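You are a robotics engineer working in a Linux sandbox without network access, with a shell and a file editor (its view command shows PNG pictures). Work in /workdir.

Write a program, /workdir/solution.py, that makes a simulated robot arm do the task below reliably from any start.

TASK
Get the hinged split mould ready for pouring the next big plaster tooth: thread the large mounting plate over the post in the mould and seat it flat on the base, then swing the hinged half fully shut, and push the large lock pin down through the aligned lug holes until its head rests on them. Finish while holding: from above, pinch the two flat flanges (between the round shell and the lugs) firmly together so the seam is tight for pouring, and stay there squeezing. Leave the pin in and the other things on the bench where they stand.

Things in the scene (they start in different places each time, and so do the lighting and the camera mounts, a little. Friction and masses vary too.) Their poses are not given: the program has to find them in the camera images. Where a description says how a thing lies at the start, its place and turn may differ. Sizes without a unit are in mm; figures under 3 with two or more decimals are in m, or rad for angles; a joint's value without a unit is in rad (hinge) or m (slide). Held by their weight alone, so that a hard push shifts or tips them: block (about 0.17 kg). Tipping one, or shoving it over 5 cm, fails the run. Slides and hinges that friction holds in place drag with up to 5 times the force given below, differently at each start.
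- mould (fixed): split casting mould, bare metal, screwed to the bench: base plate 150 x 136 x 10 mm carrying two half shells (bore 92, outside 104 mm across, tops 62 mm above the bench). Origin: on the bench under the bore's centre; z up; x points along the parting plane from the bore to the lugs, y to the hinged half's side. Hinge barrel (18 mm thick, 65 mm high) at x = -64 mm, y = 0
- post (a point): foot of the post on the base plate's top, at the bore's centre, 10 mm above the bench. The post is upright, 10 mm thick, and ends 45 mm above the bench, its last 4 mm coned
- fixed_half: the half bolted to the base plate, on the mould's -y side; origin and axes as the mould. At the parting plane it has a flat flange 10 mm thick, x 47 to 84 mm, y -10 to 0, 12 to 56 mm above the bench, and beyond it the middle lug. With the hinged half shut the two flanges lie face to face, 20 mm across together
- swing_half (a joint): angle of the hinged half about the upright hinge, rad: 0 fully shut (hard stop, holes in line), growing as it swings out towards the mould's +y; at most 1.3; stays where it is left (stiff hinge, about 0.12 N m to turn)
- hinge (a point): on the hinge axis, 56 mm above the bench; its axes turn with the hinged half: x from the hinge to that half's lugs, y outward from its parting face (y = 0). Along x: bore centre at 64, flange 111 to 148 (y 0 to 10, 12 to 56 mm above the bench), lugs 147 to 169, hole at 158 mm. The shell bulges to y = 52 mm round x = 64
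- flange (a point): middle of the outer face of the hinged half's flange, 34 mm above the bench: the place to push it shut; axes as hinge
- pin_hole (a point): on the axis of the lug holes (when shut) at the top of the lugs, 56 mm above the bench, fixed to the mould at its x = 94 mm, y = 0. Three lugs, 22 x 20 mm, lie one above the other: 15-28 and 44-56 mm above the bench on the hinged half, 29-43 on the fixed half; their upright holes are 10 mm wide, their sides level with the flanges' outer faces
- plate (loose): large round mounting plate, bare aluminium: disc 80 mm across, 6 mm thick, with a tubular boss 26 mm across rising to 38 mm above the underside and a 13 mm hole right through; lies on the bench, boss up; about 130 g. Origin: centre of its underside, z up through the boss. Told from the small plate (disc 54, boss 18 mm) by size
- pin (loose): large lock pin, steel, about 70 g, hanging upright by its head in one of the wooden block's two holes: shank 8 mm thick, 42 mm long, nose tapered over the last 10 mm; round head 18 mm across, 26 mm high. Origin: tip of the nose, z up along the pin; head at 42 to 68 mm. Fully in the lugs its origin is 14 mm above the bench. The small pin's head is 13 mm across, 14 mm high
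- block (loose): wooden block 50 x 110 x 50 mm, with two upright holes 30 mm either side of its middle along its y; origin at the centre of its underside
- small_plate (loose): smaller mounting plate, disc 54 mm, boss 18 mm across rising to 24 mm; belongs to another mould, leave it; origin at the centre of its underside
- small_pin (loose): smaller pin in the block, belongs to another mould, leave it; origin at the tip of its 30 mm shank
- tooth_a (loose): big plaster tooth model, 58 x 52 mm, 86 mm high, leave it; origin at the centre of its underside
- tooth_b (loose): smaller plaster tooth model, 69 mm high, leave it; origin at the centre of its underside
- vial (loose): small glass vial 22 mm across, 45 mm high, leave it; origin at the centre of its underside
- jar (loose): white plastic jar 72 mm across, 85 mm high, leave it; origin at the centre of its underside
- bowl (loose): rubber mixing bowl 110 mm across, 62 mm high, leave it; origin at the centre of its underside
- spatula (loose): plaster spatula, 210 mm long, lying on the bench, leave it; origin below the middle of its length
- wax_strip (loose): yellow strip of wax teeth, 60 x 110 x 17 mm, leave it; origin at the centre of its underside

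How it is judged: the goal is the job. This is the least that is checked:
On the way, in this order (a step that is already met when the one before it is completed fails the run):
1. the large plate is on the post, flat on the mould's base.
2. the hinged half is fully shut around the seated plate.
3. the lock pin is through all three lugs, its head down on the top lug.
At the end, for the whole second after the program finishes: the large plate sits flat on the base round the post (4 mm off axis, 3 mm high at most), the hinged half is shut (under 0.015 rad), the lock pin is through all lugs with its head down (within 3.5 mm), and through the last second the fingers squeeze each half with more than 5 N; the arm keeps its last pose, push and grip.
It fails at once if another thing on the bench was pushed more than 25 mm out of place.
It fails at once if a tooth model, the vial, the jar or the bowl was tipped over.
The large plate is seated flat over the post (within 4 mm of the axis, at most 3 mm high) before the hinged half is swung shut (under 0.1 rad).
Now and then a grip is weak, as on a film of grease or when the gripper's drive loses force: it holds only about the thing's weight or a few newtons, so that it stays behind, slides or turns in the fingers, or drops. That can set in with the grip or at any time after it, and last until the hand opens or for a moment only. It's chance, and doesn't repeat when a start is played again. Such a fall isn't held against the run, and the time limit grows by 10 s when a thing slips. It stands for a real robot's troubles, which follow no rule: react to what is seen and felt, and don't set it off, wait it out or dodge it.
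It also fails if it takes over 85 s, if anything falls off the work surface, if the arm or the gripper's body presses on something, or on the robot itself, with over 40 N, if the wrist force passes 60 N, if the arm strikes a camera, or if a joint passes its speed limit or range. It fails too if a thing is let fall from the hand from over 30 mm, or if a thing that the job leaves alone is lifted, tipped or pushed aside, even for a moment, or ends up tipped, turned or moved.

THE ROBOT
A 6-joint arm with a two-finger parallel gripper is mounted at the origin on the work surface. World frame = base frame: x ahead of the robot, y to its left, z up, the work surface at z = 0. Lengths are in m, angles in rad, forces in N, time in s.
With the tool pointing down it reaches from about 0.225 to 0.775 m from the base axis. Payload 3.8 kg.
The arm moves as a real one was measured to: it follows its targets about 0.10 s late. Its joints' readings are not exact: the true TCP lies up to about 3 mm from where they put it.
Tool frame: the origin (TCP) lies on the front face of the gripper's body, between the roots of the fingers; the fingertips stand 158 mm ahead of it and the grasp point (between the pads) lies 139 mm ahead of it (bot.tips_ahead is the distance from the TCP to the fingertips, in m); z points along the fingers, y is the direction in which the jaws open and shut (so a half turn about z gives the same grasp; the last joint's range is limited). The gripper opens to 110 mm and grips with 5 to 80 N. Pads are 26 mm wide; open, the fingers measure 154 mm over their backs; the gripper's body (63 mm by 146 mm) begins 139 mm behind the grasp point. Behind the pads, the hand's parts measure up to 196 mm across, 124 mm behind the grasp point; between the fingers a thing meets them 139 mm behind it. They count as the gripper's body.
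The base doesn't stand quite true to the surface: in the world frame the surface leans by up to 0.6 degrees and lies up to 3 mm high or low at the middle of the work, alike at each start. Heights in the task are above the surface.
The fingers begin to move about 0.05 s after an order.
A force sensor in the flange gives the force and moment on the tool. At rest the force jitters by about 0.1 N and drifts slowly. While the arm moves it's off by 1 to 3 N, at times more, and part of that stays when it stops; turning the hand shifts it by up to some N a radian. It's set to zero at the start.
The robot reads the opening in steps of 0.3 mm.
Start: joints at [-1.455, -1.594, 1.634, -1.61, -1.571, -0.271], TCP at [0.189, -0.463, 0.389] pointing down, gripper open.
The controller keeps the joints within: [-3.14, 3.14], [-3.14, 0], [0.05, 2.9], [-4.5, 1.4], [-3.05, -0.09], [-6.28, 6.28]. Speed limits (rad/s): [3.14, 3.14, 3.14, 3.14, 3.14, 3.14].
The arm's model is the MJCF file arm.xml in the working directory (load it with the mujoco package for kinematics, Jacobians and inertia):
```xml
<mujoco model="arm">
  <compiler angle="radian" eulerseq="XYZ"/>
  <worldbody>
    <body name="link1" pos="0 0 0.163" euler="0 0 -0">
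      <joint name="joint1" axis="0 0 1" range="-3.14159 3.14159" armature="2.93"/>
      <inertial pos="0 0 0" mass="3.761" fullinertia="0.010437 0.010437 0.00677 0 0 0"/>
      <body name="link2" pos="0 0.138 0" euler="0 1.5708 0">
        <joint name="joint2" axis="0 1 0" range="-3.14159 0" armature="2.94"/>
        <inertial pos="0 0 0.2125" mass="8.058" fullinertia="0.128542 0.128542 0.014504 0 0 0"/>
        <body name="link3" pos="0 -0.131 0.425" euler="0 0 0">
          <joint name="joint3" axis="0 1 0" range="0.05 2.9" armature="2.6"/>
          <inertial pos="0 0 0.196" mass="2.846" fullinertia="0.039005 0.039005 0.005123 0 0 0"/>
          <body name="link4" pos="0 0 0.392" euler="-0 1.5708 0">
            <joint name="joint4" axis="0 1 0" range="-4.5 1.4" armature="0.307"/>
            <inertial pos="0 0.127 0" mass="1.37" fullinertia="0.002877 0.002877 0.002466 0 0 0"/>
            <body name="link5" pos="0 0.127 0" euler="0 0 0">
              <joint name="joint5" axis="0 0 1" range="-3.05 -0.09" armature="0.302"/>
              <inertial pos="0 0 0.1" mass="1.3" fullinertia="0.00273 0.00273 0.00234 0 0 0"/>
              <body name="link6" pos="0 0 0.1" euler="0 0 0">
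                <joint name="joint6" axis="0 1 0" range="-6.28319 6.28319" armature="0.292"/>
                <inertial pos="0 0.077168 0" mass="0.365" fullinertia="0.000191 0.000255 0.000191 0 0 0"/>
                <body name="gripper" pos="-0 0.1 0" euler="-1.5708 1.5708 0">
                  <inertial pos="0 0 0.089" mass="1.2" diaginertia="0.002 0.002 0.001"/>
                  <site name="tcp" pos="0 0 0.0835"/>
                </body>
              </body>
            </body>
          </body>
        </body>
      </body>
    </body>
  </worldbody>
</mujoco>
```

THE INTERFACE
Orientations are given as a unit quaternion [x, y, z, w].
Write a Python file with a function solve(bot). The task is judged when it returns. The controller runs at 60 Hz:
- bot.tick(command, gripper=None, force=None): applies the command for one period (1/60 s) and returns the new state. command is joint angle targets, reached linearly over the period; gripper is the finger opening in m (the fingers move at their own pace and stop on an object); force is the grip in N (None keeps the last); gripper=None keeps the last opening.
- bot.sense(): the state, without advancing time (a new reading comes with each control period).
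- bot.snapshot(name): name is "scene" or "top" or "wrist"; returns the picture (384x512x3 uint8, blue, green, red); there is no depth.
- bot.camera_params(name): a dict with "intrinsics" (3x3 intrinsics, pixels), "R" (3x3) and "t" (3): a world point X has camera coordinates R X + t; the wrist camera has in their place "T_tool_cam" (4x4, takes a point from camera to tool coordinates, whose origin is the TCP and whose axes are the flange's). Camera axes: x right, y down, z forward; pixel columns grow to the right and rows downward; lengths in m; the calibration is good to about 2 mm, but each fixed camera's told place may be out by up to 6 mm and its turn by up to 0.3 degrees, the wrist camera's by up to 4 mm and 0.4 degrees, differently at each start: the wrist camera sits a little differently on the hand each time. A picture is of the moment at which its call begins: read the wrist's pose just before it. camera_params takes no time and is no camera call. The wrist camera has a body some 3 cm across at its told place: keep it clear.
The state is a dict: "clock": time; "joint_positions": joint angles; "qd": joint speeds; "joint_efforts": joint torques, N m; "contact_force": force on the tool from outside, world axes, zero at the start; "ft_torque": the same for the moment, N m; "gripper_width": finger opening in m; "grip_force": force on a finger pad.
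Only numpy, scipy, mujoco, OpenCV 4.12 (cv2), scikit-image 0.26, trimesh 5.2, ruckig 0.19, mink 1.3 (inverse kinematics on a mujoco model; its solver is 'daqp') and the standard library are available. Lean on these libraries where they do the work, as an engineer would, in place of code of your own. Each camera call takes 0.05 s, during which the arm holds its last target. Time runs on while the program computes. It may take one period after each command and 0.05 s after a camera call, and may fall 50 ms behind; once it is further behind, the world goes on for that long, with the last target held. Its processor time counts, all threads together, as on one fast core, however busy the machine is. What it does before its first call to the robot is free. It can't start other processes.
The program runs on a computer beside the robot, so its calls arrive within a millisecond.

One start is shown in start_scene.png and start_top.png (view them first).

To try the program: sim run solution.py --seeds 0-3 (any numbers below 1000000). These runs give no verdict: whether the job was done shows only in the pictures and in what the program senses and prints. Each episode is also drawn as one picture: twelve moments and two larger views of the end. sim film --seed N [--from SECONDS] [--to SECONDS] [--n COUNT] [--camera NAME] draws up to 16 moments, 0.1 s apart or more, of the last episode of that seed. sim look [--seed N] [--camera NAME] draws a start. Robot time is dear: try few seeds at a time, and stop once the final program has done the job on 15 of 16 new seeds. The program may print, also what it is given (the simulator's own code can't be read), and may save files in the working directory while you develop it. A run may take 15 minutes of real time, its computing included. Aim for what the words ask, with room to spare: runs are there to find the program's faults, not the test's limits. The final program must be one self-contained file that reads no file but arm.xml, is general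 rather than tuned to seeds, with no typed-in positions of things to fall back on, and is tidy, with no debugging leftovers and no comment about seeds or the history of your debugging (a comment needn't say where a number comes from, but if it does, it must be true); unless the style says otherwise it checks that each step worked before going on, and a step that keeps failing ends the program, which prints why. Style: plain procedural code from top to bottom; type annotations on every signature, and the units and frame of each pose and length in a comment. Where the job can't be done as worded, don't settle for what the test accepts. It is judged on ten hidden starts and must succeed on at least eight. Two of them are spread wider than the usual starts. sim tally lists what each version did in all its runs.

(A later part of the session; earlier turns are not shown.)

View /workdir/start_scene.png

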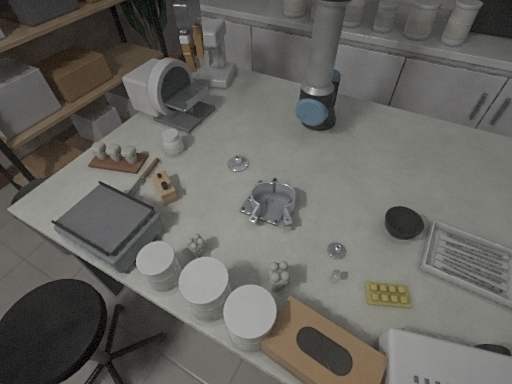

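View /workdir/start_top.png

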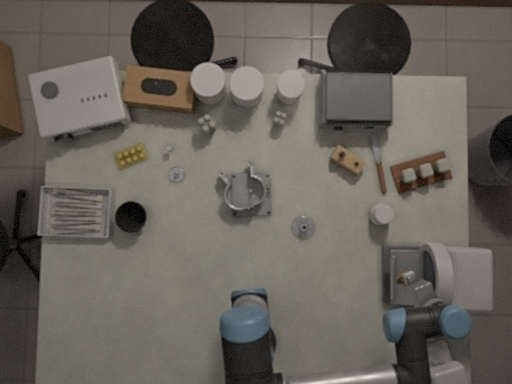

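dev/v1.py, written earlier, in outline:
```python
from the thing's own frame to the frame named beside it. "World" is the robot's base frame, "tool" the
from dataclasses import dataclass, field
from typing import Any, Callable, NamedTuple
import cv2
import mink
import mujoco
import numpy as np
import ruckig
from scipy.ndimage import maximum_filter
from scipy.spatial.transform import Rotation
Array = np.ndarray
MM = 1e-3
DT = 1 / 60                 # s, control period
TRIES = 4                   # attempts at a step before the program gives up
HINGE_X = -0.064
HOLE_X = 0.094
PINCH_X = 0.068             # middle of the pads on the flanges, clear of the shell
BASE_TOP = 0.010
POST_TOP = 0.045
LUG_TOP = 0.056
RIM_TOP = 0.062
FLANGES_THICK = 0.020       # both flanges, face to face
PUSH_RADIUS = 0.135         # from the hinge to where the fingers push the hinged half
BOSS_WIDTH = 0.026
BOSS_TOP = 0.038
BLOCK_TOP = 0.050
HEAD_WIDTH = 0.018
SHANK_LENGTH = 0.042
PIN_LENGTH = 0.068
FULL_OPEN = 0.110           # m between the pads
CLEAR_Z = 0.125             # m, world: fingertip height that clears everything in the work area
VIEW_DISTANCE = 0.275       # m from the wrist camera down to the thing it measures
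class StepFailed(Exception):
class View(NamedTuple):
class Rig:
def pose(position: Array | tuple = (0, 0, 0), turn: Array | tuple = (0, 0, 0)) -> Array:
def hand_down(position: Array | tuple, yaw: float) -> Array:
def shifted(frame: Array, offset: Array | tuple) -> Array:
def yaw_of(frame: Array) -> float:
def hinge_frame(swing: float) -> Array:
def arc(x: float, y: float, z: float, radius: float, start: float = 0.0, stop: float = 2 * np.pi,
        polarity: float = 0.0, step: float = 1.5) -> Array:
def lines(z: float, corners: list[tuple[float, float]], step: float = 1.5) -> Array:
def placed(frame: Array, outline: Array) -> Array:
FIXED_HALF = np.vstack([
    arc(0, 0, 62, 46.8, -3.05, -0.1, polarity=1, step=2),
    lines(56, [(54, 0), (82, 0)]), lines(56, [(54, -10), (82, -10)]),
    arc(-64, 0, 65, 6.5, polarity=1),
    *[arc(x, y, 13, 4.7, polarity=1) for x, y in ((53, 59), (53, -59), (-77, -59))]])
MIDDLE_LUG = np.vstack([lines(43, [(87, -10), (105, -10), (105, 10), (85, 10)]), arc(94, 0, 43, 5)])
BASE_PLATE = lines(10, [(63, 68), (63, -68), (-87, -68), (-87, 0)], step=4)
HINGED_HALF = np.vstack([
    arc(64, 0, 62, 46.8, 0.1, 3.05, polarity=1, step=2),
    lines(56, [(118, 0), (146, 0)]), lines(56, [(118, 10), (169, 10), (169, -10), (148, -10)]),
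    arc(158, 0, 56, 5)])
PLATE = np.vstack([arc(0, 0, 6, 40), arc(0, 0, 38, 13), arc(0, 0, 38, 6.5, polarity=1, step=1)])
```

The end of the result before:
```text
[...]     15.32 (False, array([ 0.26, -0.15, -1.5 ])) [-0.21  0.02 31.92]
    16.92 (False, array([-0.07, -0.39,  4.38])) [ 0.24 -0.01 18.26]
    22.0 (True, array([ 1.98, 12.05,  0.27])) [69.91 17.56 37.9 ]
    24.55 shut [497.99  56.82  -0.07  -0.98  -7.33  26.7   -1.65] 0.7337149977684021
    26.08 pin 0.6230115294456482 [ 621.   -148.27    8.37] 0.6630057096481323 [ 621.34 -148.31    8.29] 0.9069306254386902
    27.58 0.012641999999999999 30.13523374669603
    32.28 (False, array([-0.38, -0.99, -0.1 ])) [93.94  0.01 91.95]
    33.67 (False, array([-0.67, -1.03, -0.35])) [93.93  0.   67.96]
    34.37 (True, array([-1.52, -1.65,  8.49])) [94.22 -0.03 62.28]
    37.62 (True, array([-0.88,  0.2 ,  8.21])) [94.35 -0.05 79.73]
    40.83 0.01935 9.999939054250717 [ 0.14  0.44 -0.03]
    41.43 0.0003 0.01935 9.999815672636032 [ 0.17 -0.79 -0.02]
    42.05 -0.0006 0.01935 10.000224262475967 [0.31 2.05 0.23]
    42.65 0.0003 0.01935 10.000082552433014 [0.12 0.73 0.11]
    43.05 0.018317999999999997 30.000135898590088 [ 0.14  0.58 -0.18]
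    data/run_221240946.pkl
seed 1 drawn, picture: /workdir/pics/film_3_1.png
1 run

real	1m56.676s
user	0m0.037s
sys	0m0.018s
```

```bash
cd /workdir; cat > dev/show.py <<'E'
import pickle,sys,cv2,numpy as np
d=pickle.load(open(sys.argv[1],'rb')); ims=[]
for n,s,im in d['shots']:
    if n=='wrist' or len(sys.argv)>2:
        im=im.copy(); cv2.putText(im,f"{len(ims)} t={s['clock']:.1f}",(5,15),0,.5,(0,255,255)); ims.append(im)
ims+=[ims[0]*0]*(-len(ims)%4)
cv2.imwrite('m.png',np.vstack([np.hstack(ims[i:i+4]) for i in range(0,len(ims),4)]))
E
cat > dev/trace.py <<'E'
import pickle,sys,numpy as np,mujoco
np.set_printoptions(precision=2,suppress=True,linewidth=170,floatmode='fixed')
M=mujoco.MjModel.from_xml_path('arm.xml'); D=mujoco.MjData(M)
def fk(q):
    D.qpos[:]=q; mujoco.mj_kinematics(M,D); return (D.site_xpos[0]+D.site_xmat[0].reshape(3,3)[:,2]*.1578)*1000
d=pickle.load(open(sys.argv[1],'rb')); step=int(sys.argv[2]); R=[float(x) for x in sys.argv[3:]]
for a,b in zip(R[::2],R[1::2]):
    for q,g,f,s in [l for l in d['log'] if a<=l[3]['clock']<=b][::step]:
        p=fk(s['joint_positions']); print(f"{s['clock']:.2f}",p,fk(q)-p,s['contact_force'],s['ft_torque'],f"{s['gripper_width']*1000:.1f} {s['grip_force']:.1f}")
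    print()
E
python dev/show.py data/run_221240946.pkl; python dev/trace.py data/run_221240946.pkl 3 9.5 11.2 16.4 17.5 21.3 22.4 27.2 28.2 34.0 34.9 37.3 38
```

View /workdir/m.png

View /workdir/pics/film_3_1.png

```text
9.50 [ 491.70 -289.04   25.15] [ -0.06   0.05 -11.40] [ 2.38  7.03 -0.19] [ 0.03 -0.03 -0.12] 45.9 0.0
9.55 [ 491.54 -288.93   18.70] [ 0.09 -0.07 -7.14] [ 3.06  7.96 -0.62] [ 0.05 -0.03 -0.11] 45.9 0.0
9.60 [ 491.40 -288.78   14.36] [ 0.24 -0.22 -3.11] [ 2.40  7.84 -0.67] [ 0.06  0.00 -0.13] 45.9 0.0
9.65 [ 491.40 -288.80   12.23] [ 0.24 -0.20 -0.98] [ 2.76  6.73 -0.09] [ 0.05  0.02 -0.13] 45.9 0.0
9.70 [ 491.46 -288.84   11.44] [ 0.18 -0.15 -0.20] [2.88 7.31 0.56] [ 0.05 -0.03 -0.11] 45.9 0.0
9.75 [ 491.54 -288.93   11.26] [ 0.09 -0.07 -0.01] [2.60 7.32 1.17] [ 0.02 -0.02 -0.13] 45.9 0.0
9.80 [ 491.59 -288.96   11.22] [ 0.05 -0.04  0.03] [2.00 7.13 1.09] [ 0.04 -0.02 -0.11] 45.9 0.0
9.85 [ 491.63 -288.98   11.23] [ 0.01 -0.01  0.02] [1.94 7.29 0.97] [ 0.03 -0.00 -0.12] 45.9 0.0
9.90 [ 491.62 -289.00   11.23] [0.01 0.00 0.01] [2.10 7.07 0.86] [ 0.03 -0.00 -0.14] 41.3 0.0
9.95 [ 491.63 -289.00   11.24] [0.00 0.00 0.01] [1.48 8.18 2.06] [ 0.86  0.13 -0.13] 26.1 2.3
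10.00 [ 491.61 -288.97   11.21] [ 0.03 -0.03  0.04] [ 2.14  7.03 -0.95] [ 0.02  0.02 -0.12] 22.4 39.9
10.10 [ 491.59 -288.96   11.19] [ 0.04 -0.04  0.07] [ 1.91  7.16 -0.48] [ 0.05  0.01 -0.14] 22.4 39.9
10.15 [ 491.58 -288.95   11.20] [ 0.05 -0.05  0.79] [ 2.41  7.04 -0.75] [ 0.01 -0.02 -0.13] 22.4 39.9
10.20 [ 491.50 -288.87   11.50] [ 0.14 -0.13  3.70] [ 2.94  6.92 -1.44] [ 0.03 -0.04 -0.12] 21.7 33.5
10.25 [ 491.36 -288.75   13.13] [ 0.28 -0.25  8.95] [ 2.40  6.87 -2.91] [ 0.02 -0.05 -0.12] 21.7 32.6
10.30 [ 491.20 -288.62   17.33] [ 0.43 -0.38 15.37] [ 3.83  6.59 -4.07] [ 0.04 -0.03 -0.14] 21.7 32.5
10.35 [ 491.14 -288.57   24.88] [ 0.50 -0.43 21.46] [ 2.80  6.12 -3.17] [ 0.05 -0.01 -0.10] 21.7 32.4
10.40 [ 491.21 -288.63   35.77] [ 0.43 -0.37 25.48] [ 3.12  6.86 -3.66] [ 0.05 -0.03 -0.14] 21.7 32.4
10.45 [ 491.41 -288.80   49.13] [ 0.22 -0.19 27.12] [ 2.71  7.41 -0.26] [ 0.04 -0.03 -0.14] 21.7 32.4
10.50 [ 491.60 -288.98   63.65] [ 0.03 -0.02 27.47] [ 3.80  7.15 -2.56] [ 0.02 -0.04 -0.14] 21.7 32.4
10.55 [ 491.74 -289.10   78.49] [-0.10  0.10 26.08] [ 2.57  5.69 -1.95] [ 0.03 -0.03 -0.12] 21.7 32.4
10.60 [ 491.86 -289.21   92.78] [-0.23  0.21 22.10] [ 4.54  7.46 -1.23] [ 0.05 -0.03 -0.14] 21.7 32.4
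10.65 [ 492.00 -289.32  105.27] [-0.37  0.32 16.18] [2.87 7.07 0.08] [ 0.04 -0.02 -0.13] 21.7 32.4
10.70 [ 492.06 -289.38  114.73] [-0.42  0.38  9.66] [2.36 6.92 1.31] [ 0.04 -0.03 -0.12] 21.7 32.4
10.75 [ 492.06 -289.38  120.72] [-0.42  0.38  4.27] [2.56 7.13 0.20] [ 0.04 -0.03 -0.12] 21.7 32.4
10.80 [ 491.96 -289.28  123.62] [-0.33  0.37  1.38] [2.42 7.28 0.03] [ 0.03 -0.02 -0.10] 21.7 32.4
10.85 [ 491.82 -289.09  124.63] [-0.16  1.54  0.38] [ 2.71  7.56 -0.70] [-0.02 -0.03 -0.15] 21.7 32.4
10.90 [ 491.70 -288.32  124.88] [0.05 5.15 0.13] [ 3.20  6.13 -0.81] [-0.20 -0.02 -0.11] 21.7 32.4
10.95 [ 491.62 -285.81  124.82] [ 0.28 10.76  0.20] [ 2.44  5.61 -0.90] [-0.31  0.01 -0.12] 21.7 32.4
11.00 [ 491.70 -280.42  124.82] [ 0.43 17.25  0.22] [ 2.61  3.37 -1.33] [-0.40 -0.02 -0.12] 21.7 32.4
11.05 [ 491.88 -271.56  124.81] [ 0.54 24.00  0.26] [1.57 4.17 0.12] [-0.42  0.01 -0.12] 21.7 32.4
11.10 [ 492.18 -259.04  124.81] [ 0.60 30.12  0.29] [ 1.73  4.21 -1.20] [-0.42 -0.02 -0.12] 21.7 32.4
11.15 [ 492.59 -243.11  124.85] [ 0.58 34.10  0.28] [ 3.35  4.63 -1.50] [-0.27 -0.01 -0.10] 21.7 32.4
11.20 [ 493.06 -224.79  124.92] [ 0.49 35.77  0.24] [ 1.51  5.84 -0.51] [-0.12 -0.02 -0.10] 21.7 32.4

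16.40 [498.01  57.12  22.48] [ 0.24 -0.02 -0.75] [ 0.95  6.41 -0.59] [ 0.03  0.36 -0.13] 21.7 32.4
16.45 [498.00  57.12  21.98] [ 0.25 -0.02 -0.75] [ 1.27  6.83 -0.43] [ 0.02  0.38 -0.12] 21.7 32.4
16.50 [498.01  57.11  21.49] [ 0.24 -0.01 -0.76] [0.36 6.47 0.82] [-0.03  0.53 -0.13] 21.7 32.4
16.55 [498.14  57.10  21.13] [ 0.11  0.00 -0.90] [0.30 7.44 3.38] [ 0.10  0.46 -0.12] 21.7 32.4
16.60 [498.29  57.10  20.75] [-0.04  0.00 -1.02] [1.19 7.42 3.68] [ 0.12  0.29 -0.13] 21.7 32.4
16.65 [498.38  57.10  20.31] [-0.13  0.01 -1.08] [1.58 7.66 4.03] [ 0.14  0.17 -0.13] 21.7 32.4
16.70 [498.45  57.10  19.86] [-0.20 -0.00 -1.13] [1.17 7.32 4.09] [ 0.14  0.10 -0.13] 21.9 32.4
16.75 [498.46  57.10  19.37] [-0.21 -0.00 -0.81] [1.41 7.54 4.41] [ 0.16  0.03 -0.13] 21.9 32.4
16.80 [498.47  57.11  19.03] [-0.22 -0.01 -0.47] [1.87 7.04 3.70] [ 0.15 -0.01 -0.12] 21.9 32.4
16.85 [498.47  57.11  18.87] [-0.22 -0.01 -0.31] [1.71 7.37 3.90] [ 0.13  0.03 -0.13] 21.9 32.4
16.90 [498.48  57.09  18.82] [-0.23  0.01 -0.26] [2.03 7.31 3.84] [ 0.15  0.05 -0.11] 21.9 32.4
16.95 [498.48  57.10  18.80] [-0.23  0.01 -0.24] [1.39 6.98 3.96] [ 0.16  0.04 -0.12] 21.9 32.4
17.00 [498.47  57.10  18.79] [-0.22  0.00 -0.23] [1.74 7.39 4.15] [ 0.15  0.08 -0.12] 21.9 32.4
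17.05 [498.47  57.10  18.79] [-0.22  0.00 -0.23] [1.72 7.18 4.03] [ 0.18  0.05 -0.12] 21.9 32.4
17.10 [498.46  57.09  18.79] [-0.21  0.01 -0.23] [1.66 7.42 3.98] [ 0.16  0.05 -0.14] 21.9 32.4
17.15 [498.48  57.10  18.80] [-0.23  0.00 -0.24] [1.95 7.24 3.82] [ 0.16  0.08 -0.13] 21.9 32.4
17.20 [498.47  57.10  18.80] [-0.22 -0.00 -0.23] [1.88 7.02 3.87] [ 0.15  0.06 -0.12] 21.9 32.4
17.25 [498.47  57.10  18.79] [-0.22 -0.00 -0.23] [1.90 7.25 3.85] [ 0.17  0.08 -0.10] 21.9 32.4
17.30 [498.44  57.09  18.76] [-0.19  0.01 -0.20] [1.82 7.03 0.47] [ 0.05 -0.01 -0.14] 26.8 0.0
17.35 [498.29  57.10  18.63] [-0.04  0.00 -0.07] [ 2.30  7.00 -0.53] [ 0.05 -0.02 -0.12] 35.3 0.0
17.40 [498.25  57.10  18.58] [-0.00  0.00 -0.02] [2.38 6.90 0.17] [ 0.05 -0.03 -0.11] 38.4 0.0
17.45 [498.25  57.11  18.57] [ 0.00 -0.01 -0.01] [2.27 7.27 0.30] [ 0.05 -0.03 -0.14] 39.5 0.0
17.50 [498.25  57.10  18.57] [ 0.00  0.00 -0.01] [ 2.48  7.02 -0.14] [ 0.06 -0.03 -0.11] 39.7 0.0

21.30 [567.57  81.51  38.50] [ 0.12 -1.02  0.07] [ 1.95  9.44 -0.11] [ 0.40  0.11 -0.18] 0.5 0.4
21.35 [567.59  81.04  38.49] [ 0.11 -1.05  0.07] [ 1.63  9.18 -0.24] [ 0.41  0.07 -0.15] 0.5 0.4
21.40 [567.61  80.57  38.50] [ 0.11 -1.07  0.06] [ 1.91  8.99 -0.03] [ 0.42  0.07 -0.15] 0.5 0.4
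21.45 [567.64  80.07  38.51] [ 0.09 -1.07  0.05] [1.97 8.97 0.13] [ 0.41  0.04 -0.15] 0.5 0.4
21.50 [567.67  79.57  38.52] [ 0.08 -1.07  0.05] [1.52 9.17 0.34] [ 0.41  0.02 -0.15] 0.5 0.4
21.55 [567.68  79.13  38.52] [ 0.07 -1.13  0.04] [ 2.36 10.46  0.54] [ 0.71  0.02 -0.16] 0.5 0.9
21.60 [567.71  78.74  38.53] [ 0.06 -1.25  0.03] [ 2.23 10.75  0.30] [ 1.06  0.02 -0.15] 0.5 1.4
21.65 [567.70  78.42  38.53] [ 0.09 -1.43  0.04] [ 2.13 12.51  0.45] [ 1.52  0.04 -0.15] 0.5 2.0
21.70 [567.70  78.12  38.52] [ 0.10 -1.62  0.04] [ 1.86 13.39  0.66] [ 1.96  0.06 -0.16] 0.5 2.6
21.75 [567.70  77.82  38.52] [ 0.11 -1.82  0.04] [ 2.17 15.14  0.48] [ 2.44  0.05 -0.17] 0.5 3.3
21.80 [567.69  77.54  38.49] [ 0.13 -2.04  0.07] [ 2.48 16.92  0.68] [ 2.95  0.04 -0.16] 0.5 3.9
21.85 [567.69  77.26  38.50] [ 0.14 -2.26  0.06] [ 2.37 18.57  0.71] [ 3.47  0.04 -0.16] 0.5 4.6
21.90 [567.69  77.00  38.48] [ 0.16 -2.50  0.08] [ 2.10 20.24  0.86] [ 4.01  0.04 -0.17] 0.5 5.4
21.95 [567.69  76.74  38.48] [ 0.17 -2.75  0.09] [ 2.02 21.55  0.08] [ 4.55  0.04 -0.16] 0.5 6.1
22.00 [567.68  76.49  38.46] [0.11 0.09 0.10] [ 1.93 23.14  0.13] [ 5.15  0.02 -0.18] 0.5 6.9
22.05 [567.66  76.96  38.46] [ 0.14 -0.37  0.11] [ 2.46 19.17  0.08] [ 3.91  0.01 -0.18] 0.5 5.6
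22.10 [567.66  77.43  38.48] [ 0.14 -0.84  0.08] [ 2.32 16.55  0.41] [ 2.83  0.06 -0.15] 0.5 4.4
22.15 [567.67  77.60  38.50] [ 0.12 -1.02  0.06] [ 2.04 15.27  0.35] [ 2.51  0.04 -0.16] 0.5 4.0
22.20 [567.67  77.65  38.51] [ 0.12 -1.06  0.05] [ 2.07 14.63  0.51] [ 2.41  0.04 -0.17] 0.5 3.9
22.25 [567.68  77.66  38.50] [ 0.11 -1.08  0.07] [ 2.23 14.94  0.13] [ 2.41  0.05 -0.17] 0.5 3.9
22.30 [567.68  77.67  38.51] [ 0.12 -1.08  0.06] [ 2.16 14.87  0.29] [ 2.40  0.05 -0.15] 0.5 3.9
22.35 [567.67  77.67  38.50] [ 0.11 -0.77  0.06] [ 2.26 14.57  0.51] [ 2.39  0.04 -0.16] 0.5 3.9
22.40 [567.68  77.80  38.50] [0.06 0.70 0.06] [ 1.77 13.90  0.21] [ 2.12  0.06 -0.14] 0.5 3.6

27.20 [ 621.11 -148.21   56.56] [ 0.23 -0.10 -0.27] [ 2.51  6.59 -0.36] [ 0.04 -0.02 -0.12] 36.1 0.0
27.25 [ 621.21 -148.26   56.29] [ 0.13 -0.05 -0.00] [ 2.28  6.76 -0.07] [ 0.05 -0.03 -0.10] 36.1 0.0
27.30 [ 621.28 -148.27   56.26] [ 0.06 -0.04  0.03] [ 2.42  6.89 -0.40] [ 0.05 -0.02 -0.12] 36.1 0.0
27.35 [ 621.32 -148.30   56.26] [ 0.02 -0.01  0.03] [2.31 6.70 0.32] [ 0.02 -0.02 -0.12] 36.1 0.0
27.40 [ 621.33 -148.31   56.26] [ 0.01 -0.00  0.03] [ 2.64  7.04 -0.31] [ 0.04 -0.04 -0.14] 34.3 0.0
27.45 [ 621.33 -148.30   56.28] [ 0.01 -0.01  0.01] [ 2.62  7.03 -0.73] [ 0.04 -0.03 -0.12] 21.7 0.0
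27.50 [ 621.35 -148.31   56.30] [-0.01  0.00 -0.01] [ 2.02  6.83 -0.06] [ 0.05 -0.01 -0.10] 12.9 30.2
27.55 [ 621.34 -148.30   56.30] [-0.00 -0.01 -0.01] [ 2.26  6.76 -0.06] [ 0.06 -0.01 -0.11] 12.6 30.1
27.60 [ 621.35 -148.31   56.31] [-0.01  0.00 -0.02] [ 2.39  6.71 -0.19] [ 0.06 -0.02 -0.11] 12.6 30.1
27.70 [ 621.34 -148.31   56.30] [ 0.00 -0.00  0.30] [ 2.39  6.67 -0.39] [ 0.03 -0.02 -0.12] 12.6 30.1
27.75 [ 621.25 -148.27   56.41] [ 0.09 -0.04  2.35] [ 2.11  7.06 -1.32] [ 0.04 -0.02 -0.12] 12.6 30.1
27.80 [ 621.13 -148.23   57.38] [ 0.21 -0.08  5.74] [ 2.16  6.86 -2.00] [ 0.05 -0.01 -0.12] 12.6 30.1
27.85 [ 621.05 -148.18   60.03] [ 0.29 -0.13  8.09] [ 2.36  7.72 -1.88] [ 0.04 -0.02 -0.11] 12.6 30.1
27.90 [ 621.11 -148.22   64.13] [ 0.23 -0.09  8.99] [ 2.73  6.97 -2.04] [ 0.03 -0.08 -0.11] 12.6 30.1
27.95 [ 621.22 -148.26   68.91] [ 0.12 -0.05  9.21] [ 2.28  6.70 -1.31] [ 0.04 -0.04 -0.14] 12.6 30.1
28.00 [ 621.28 -148.28   73.86] [ 0.05 -0.03  9.26] [ 2.84  6.00 -0.27] [ 0.04 -0.01 -0.12] 12.6 30.1
28.05 [ 621.31 -148.28   78.87] [ 0.03 -0.03  9.25] [ 3.28  6.86 -1.34] [ 0.03 -0.05 -0.12] 12.6 30.1
28.10 [ 621.32 -148.30   83.87] [ 0.02 -0.01  9.25] [ 3.31  7.82 -0.49] [ 0.05 -0.02 -0.14] 12.6 30.1
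28.15 [ 621.32 -148.31   88.88] [ 0.02 -0.00  9.24] [ 2.89  7.89 -0.95] [ 0.02 -0.05 -0.14] 12.6 30.1
28.20 [ 621.32 -148.30   93.89] [ 0.01 -0.01  9.24] [ 2.88  7.79 -1.45] [ 0.05 -0.05 -0.12] 12.6 30.1

34.00 [591.91  59.33  65.45] [ 0.04 -0.00 -0.86] [ 2.86  6.23 -0.26] [ 0.04 -0.01 -0.12] 12.6 30.1
34.05 [591.91  59.33  64.96] [ 0.04 -0.00 -0.86] [ 2.69  6.39 -0.43] [ 0.04 -0.03 -0.13] 12.6 30.1
34.10 [591.92  59.33  64.46] [ 0.04 -0.00 -0.86] [ 2.46  7.11 -0.45] [ 0.06 -0.04 -0.12] 12.6 30.1
34.15 [591.91  59.34  63.95] [ 0.05 -0.00 -0.86] [ 2.65  7.22 -0.59] [ 0.05 -0.02 -0.14] 12.6 30.1
34.20 [591.92  59.34  63.46] [ 0.04 -0.01 -0.87] [ 2.19  6.98 -0.28] [ 0.05 -0.02 -0.14] 12.6 30.1
34.25 [591.91  59.34  62.95] [ 0.05 -0.00 -0.85] [2.44 6.73 0.25] [ 0.05 -0.04 -0.12] 12.6 30.1
34.30 [591.92  59.33  62.47] [ 0.03  0.01 -0.87] [1.23 6.67 4.32] [ 0.10  0.29 -0.12] 12.6 30.2
34.35 [592.11  59.31  62.27] [-0.16  0.02 -1.17] [1.07 6.28 8.14] [ 0.10  0.57 -0.11] 12.6 30.2
34.40 [592.23  59.31  62.21] [-0.28  0.02  0.06] [0.36 6.84 7.74] [ 0.10  0.59 -0.12] 12.9 30.2
34.45 [592.16  59.32  62.40] [-0.20  0.01 -0.13] [1.45 6.84 4.02] [ 0.08  0.24 -0.12] 12.6 30.2
34.50 [592.13  59.32  62.46] [-0.18  0.02 -0.19] [2.43 6.51 2.87] [ 0.06  0.05 -0.13] 12.6 30.2
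34.55 [592.14  59.32  62.48] [-0.18  0.01 -0.21] [2.10 6.69 2.75] [ 0.06 -0.04 -0.11] 12.6 30.2
34.60 [592.13  59.31  62.49] [-0.17  0.02 -0.22] [2.39 6.73 2.85] [ 0.04 -0.03 -0.11] 12.6 30.2
34.65 [592.13  59.32  62.48] [-0.18  0.01 -0.21] [2.27 6.48 3.35] [ 0.06 -0.07 -0.12] 12.6 30.2
34.70 [592.13  59.31  62.50] [-0.18  0.02 -0.23] [2.32 6.66 3.03] [ 0.06 -0.05 -0.12] 12.6 30.2
34.75 [592.12  59.30  62.47] [-0.16  0.03 -0.20] [2.35 6.53 1.51] [ 0.05 -0.07 -0.12] 17.5 0.4
34.80 [592.00  59.33  62.35] [-0.05  0.00 -0.08] [2.59 6.26 0.67] [ 0.05 -0.01 -0.11] 30.7 0.0
34.85 [591.96  59.33  62.29] [ 0.00  0.01 -0.02] [2.57 6.64 0.71] [ 0.07 -0.01 -0.13] 36.9 0.0
34.90 [591.96  59.33  62.27] [-0.00 -0.00 -0.01] [2.67 6.75 0.71] [ 0.04 -0.02 -0.10] 39.0 0.0

37.30 [591.95  59.34  82.25] [ 0.00 -0.00 -0.91] [2.80 6.92 0.08] [ 0.04 -0.01 -0.13] 0.5 0.0
37.35 [591.95  59.33  81.74] [ 0.01  0.00 -0.91] [2.92 7.06 0.23] [ 0.05 -0.02 -0.12] 0.5 0.0
37.40 [591.99  59.33  81.29] [-0.03  0.01 -0.95] [3.02 7.50 1.42] [ 0.06  0.02 -0.12] 0.5 0.8
37.45 [592.06  59.32  80.89] [-0.11  0.01 -1.06] [2.67 7.05 3.17] [ 0.06  0.10 -0.12] 0.5 1.5
37.50 [592.14  59.31  80.51] [-0.18  0.02 -1.18] [2.34 7.66 4.71] [ 0.08  0.20 -0.13] 0.5 2.2
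37.55 [592.21  59.30  80.13] [-0.25  0.03 -1.30] [1.80 7.23 6.17] [ 0.09  0.30 -0.11] 0.5 3.0
37.60 [592.29  59.30  79.77] [-0.33  0.03 -1.43] [1.44 7.40 7.88] [ 0.10  0.39 -0.11] 0.5 3.8
37.65 [592.29  59.29  79.57] [-0.34  0.04  0.19] [1.74 7.06 7.52] [ 0.11  0.39 -0.12] 0.5 4.2
37.70 [592.27  59.30  79.94] [-0.32  0.04 -0.17] [1.37 7.31 6.66] [ 0.10  0.38 -0.12] 0.5 3.2
37.75 [592.27  59.29  80.18] [-0.31  0.04 -0.41] [1.60 7.07 5.55] [ 0.09  0.36 -0.14] 0.5 2.8
37.80 [592.28  59.29  80.24] [-0.32  0.04 -0.47] [1.84 7.50 5.67] [ 0.08  0.30 -0.14] 0.5 2.7
37.85 [592.23  59.32  80.24] [-0.28  0.01 -0.47] [1.62 7.31 5.45] [ 0.09  0.28 -0.14] 0.5 2.7
37.90 [592.24  59.30  80.25] [-0.28  0.03 -0.49] [1.49 7.42 5.27] [ 0.08  0.30 -0.13] 0.5 2.7
37.95 [592.23  59.31  80.24] [-0.27  0.02 -0.39] [1.72 7.44 5.56] [ 0.07  0.29 -0.12] 0.5 2.7
38.00 [592.21  59.30  80.29] [-0.25  0.03  0.92] [2.08 7.42 5.03] [ 0.08  0.24 -0.11] 0.5 2.6
```

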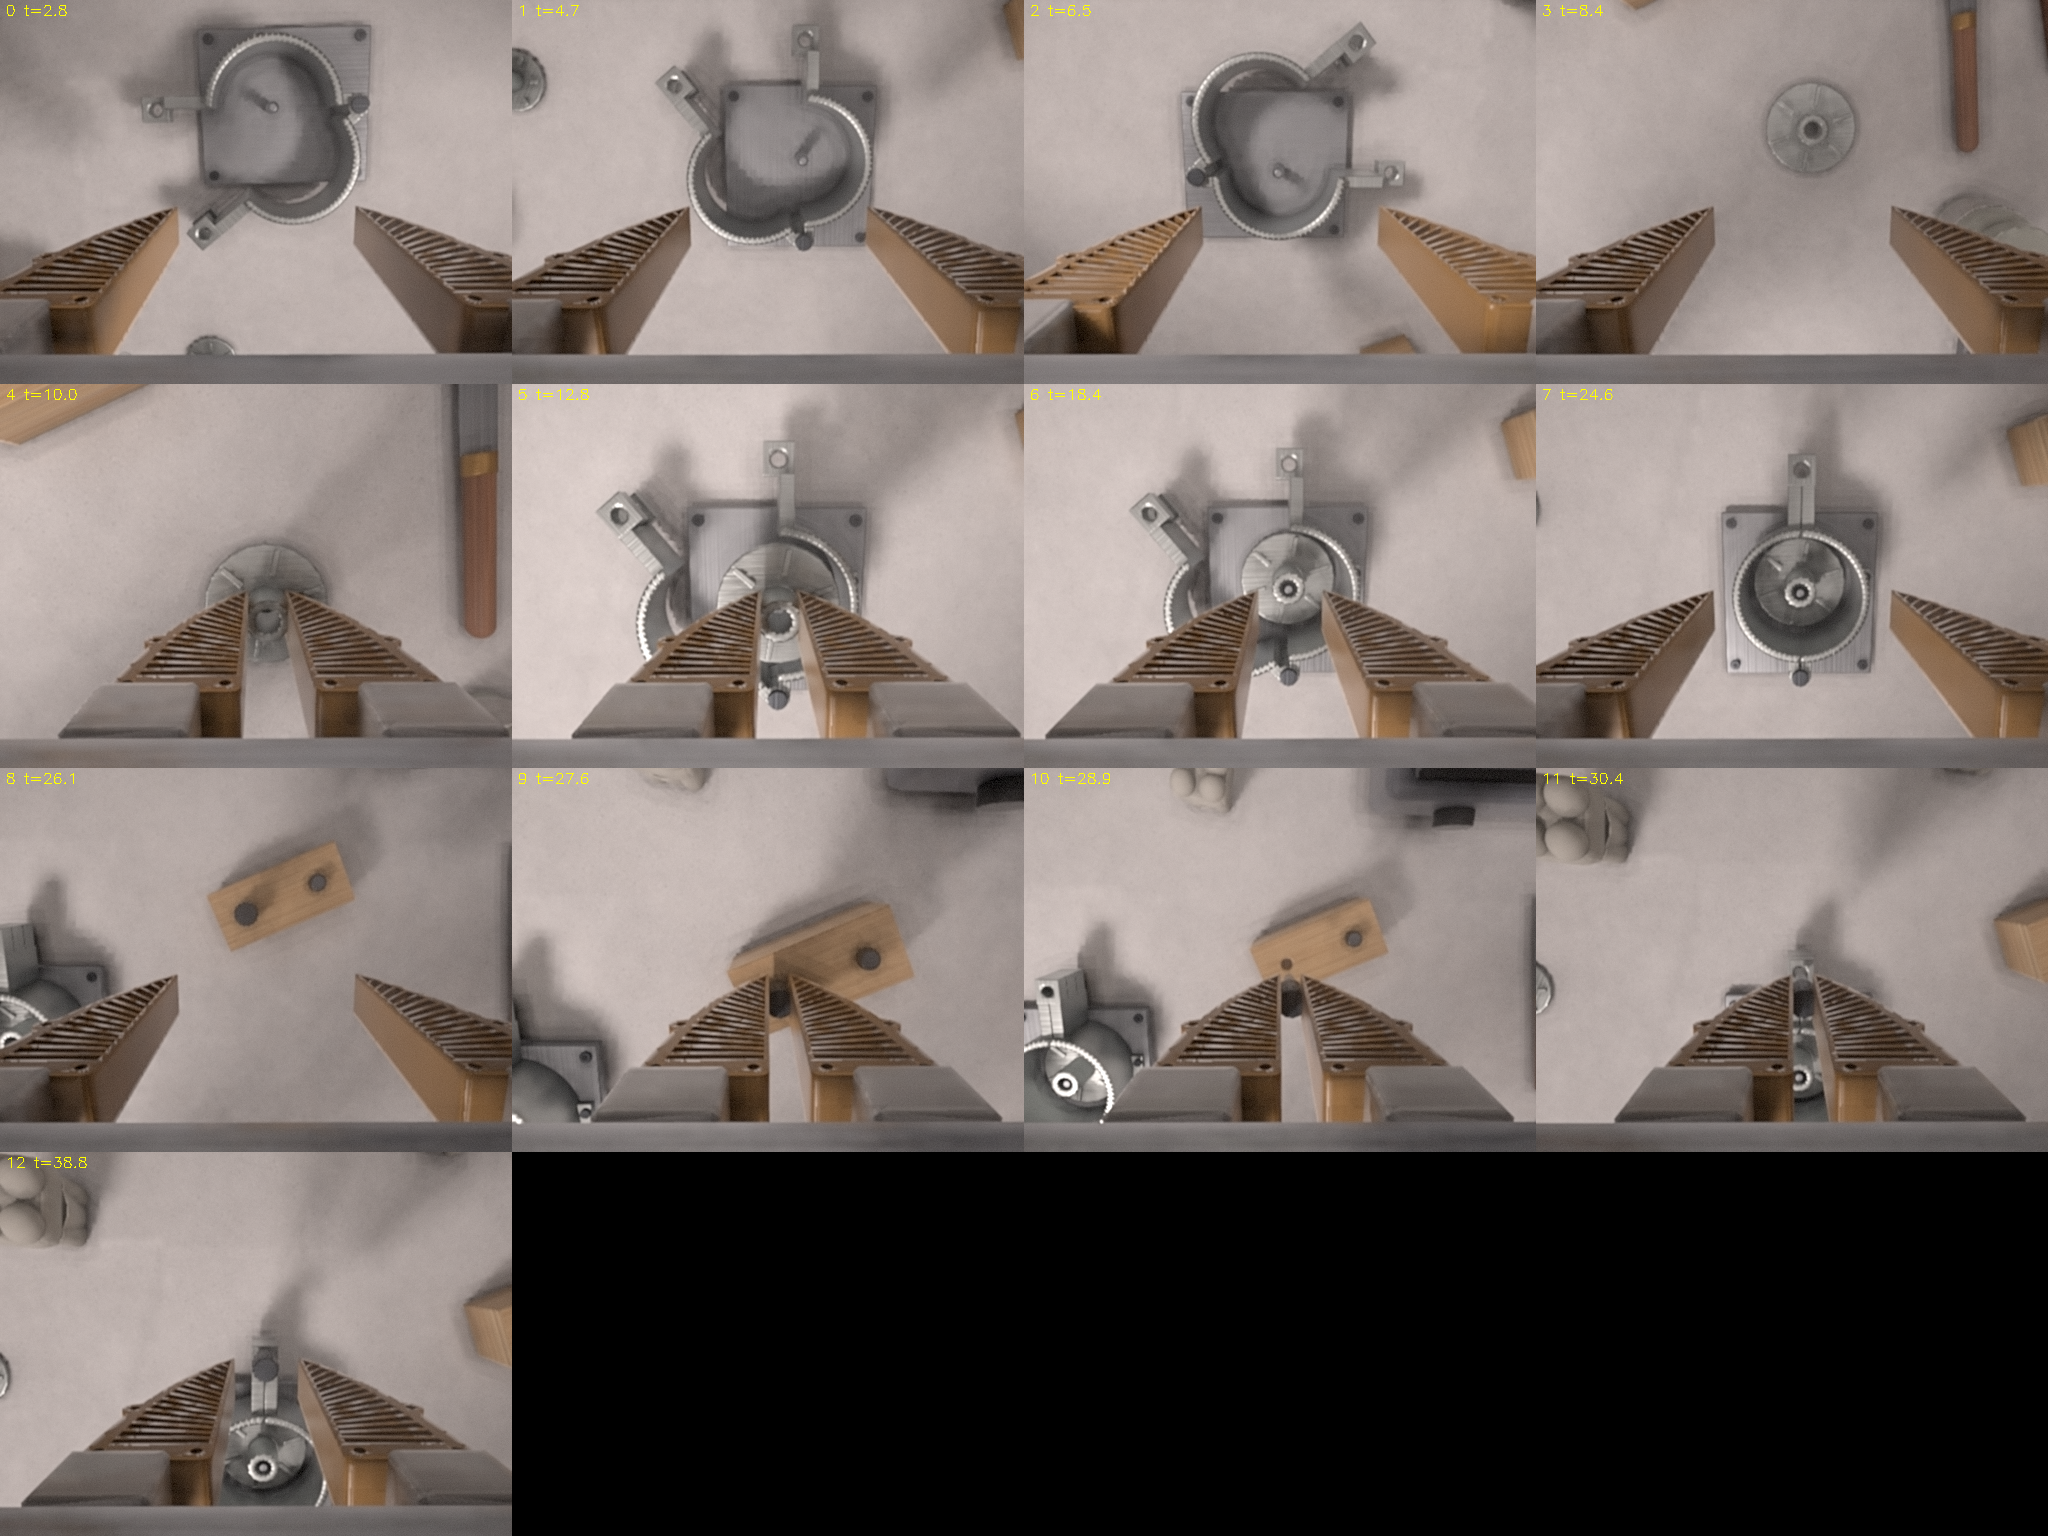

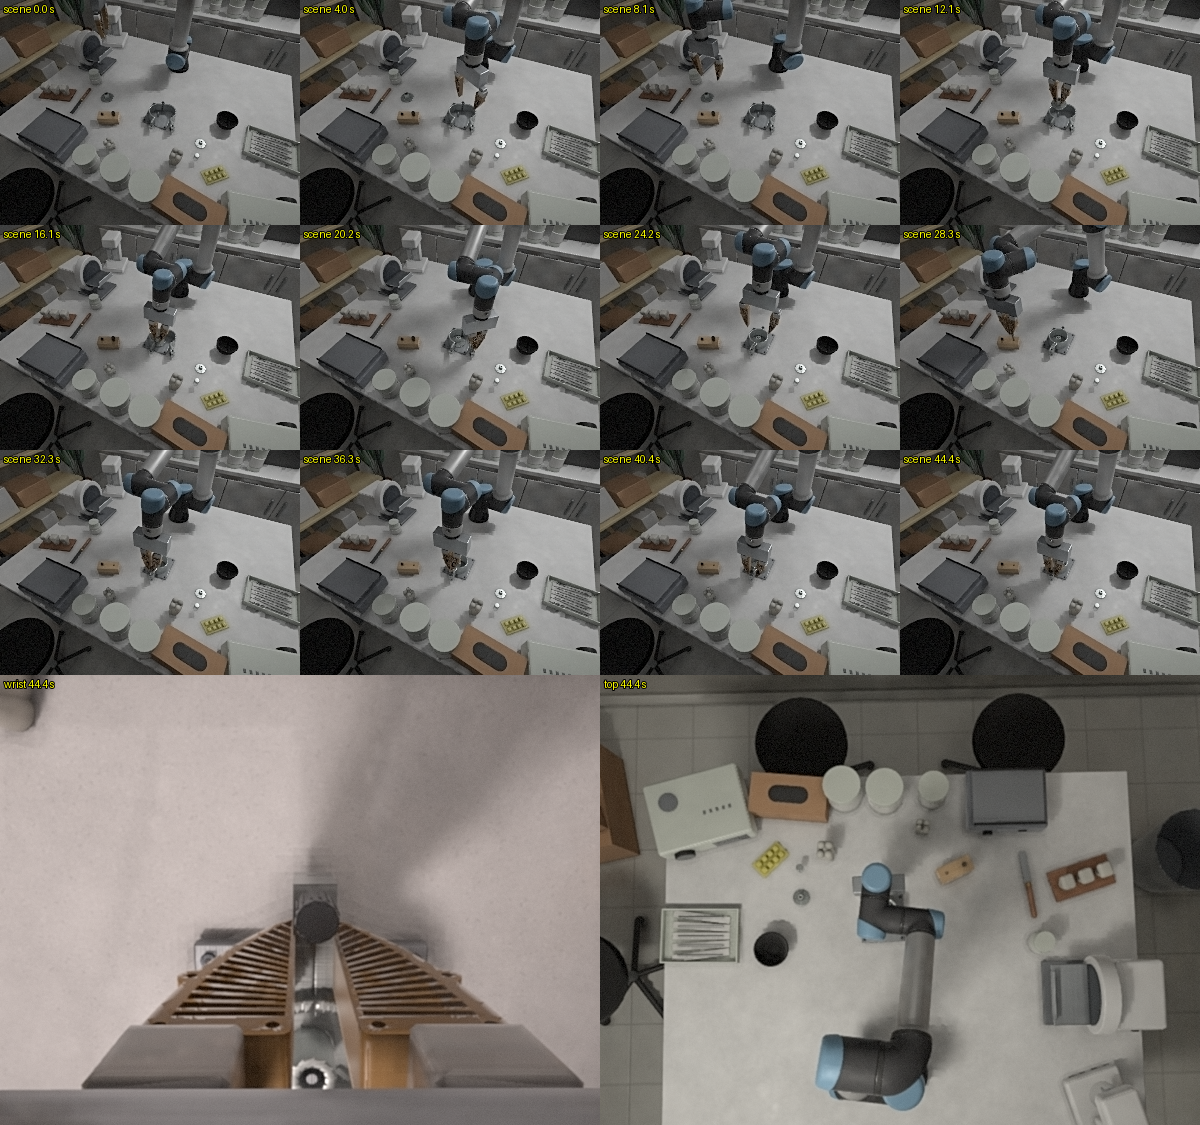

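```bash
cd /workdir; python -c "
import pickle,cv2,numpy as np
d=pickle.load(open('data/run_221240946.pkl','rb')); ims=[s[2] for s in d['shots'] if s[0]=='wrist']
z=lambda im,x,y,w,h,k: cv2.convertScaleAbs(cv2.resize(im[y:y+h,x:x+w],None,fx=k,fy=k,interpolation=cv2.INTER_CUBIC),alpha=1.4)
cv2.imwrite('m.png',np.vstack([np.hstack([z(ims[i],232,185,70,80,7) for i in (9,10,11)]),np.hstack([z(ims[i],197,150,140,140,3.5) for i in (4,5,6)])]))
"; python - <<'E'
import sys; sys.path.insert(0,'/workdir/dev')
import os; os.chdir('/workdir')
from v1 import *
import pickle
from scipy.optimize import least_squares
np.set_printoptions(precision=2,suppress=True,linewidth=150)
d=pickle.load(open('data/run_221240946.pkl','rb')); K=d['cams']['wrist']['intrinsics']; TIP=pose((0,0,.1578)); HE=np.linalg.inv(TIP)@d['cams']['wrist']['T_tool_cam']
M=mujoco.MjModel.from_xml_path('arm.xml'); D=mujoco.MjData(M)
def fk(q):
    D.qpos[:]=q; mujoco.mj_kinematics(M,D); T=np.eye(4); T[:3,:3]=D.site_xmat[0].reshape(3,3); T[:3,3]=D.site_xpos[0]; return T@TIP
V=[View(cv2.GaussianBlur(log_brightness(im),None,.6),K,fk(s['joint_positions']),clear_of_hand(K,HE,s['gripper_width'])) for n,s,im in d['shots'] if n=='wrist']
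sd=[np.array(x)/1000 for x in ([501.51,59.4,0.66,1.62,-4.38,26.21,684.55],[496.04,60.56,0.76,-0.41,-5.96,25.79,685.01],[494.61,54.81,0.07,-0.36,-4.69,23.06,686.51])]
g,H,q=fit(V[:3],HE,mould_outline,np.mean(sd,0),np.array([.01,.01,.004,.004,.004,.1,.1]),(2,2,1.5,1.5),sd)
def radial(v,T,parts):
    for z,r in parts:
        o=placed(T,arc(0,0,z,r,step=.7)); px,n,w=find_edges(v,H,o,2.5); u=project(K,v.carrier@H,o[:,:3]); e=((px-u)*n).sum(1)[w>.3]; dist=(np.linalg.inv(v.carrier@H)@np.r_[o[0,:3],1])[2]
        print(z,r,len(e)/len(o),np.percentile(e,[20,50,80])*dist/K[0,0]*1000)
for i,p in ((3,[.4916,-.289,.0005]),(6,np.r_[g[:2],.0105]),(7,np.r_[g[:2],.0105])):
    x,_,q=fit([V[i]],H,lambda x:placed(pose(x),PLATE),p,[.003,.003,1e-5]); print(i,x*1000,q); radial(V[i],pose(x),((6,40),(38,13),(38,6.5)))
radial(V[8],pose([.62134,-.14831,.0085]),((68,9),))
E
```

View /workdir/m.png

```text
3 [ 491.73 -289.05    0.5 ] 0.5132384300231934
6 40 1.0 [-0.83 -0.4  -0.01]
38 13 0.9396551724137931 [-0.97 -0.51 -0.02]
38 6.5 1.0 [-0.54  0.28  1.52]
6 [499.2   57.33  10.5 ] 0.5887805223464966
6 40 0.766016713091922 [-0.88 -0.44  0.05]
38 13 0.9913793103448276 [-1.28 -0.72  0.19]
38 6.5 1.0 [-0.13  0.01  0.27]
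7 [499.82  57.34  10.5 ] 0.7010407447814941
6 40 1.0 [-0.73 -0.2   0.19]
38 13 0.9655172413793104 [-1.34 -0.61  0.14]
38 6.5 1.0 [-0.49  0.03  0.51]
68 9 1.0 [-0.31 -0.15  0.01]
```

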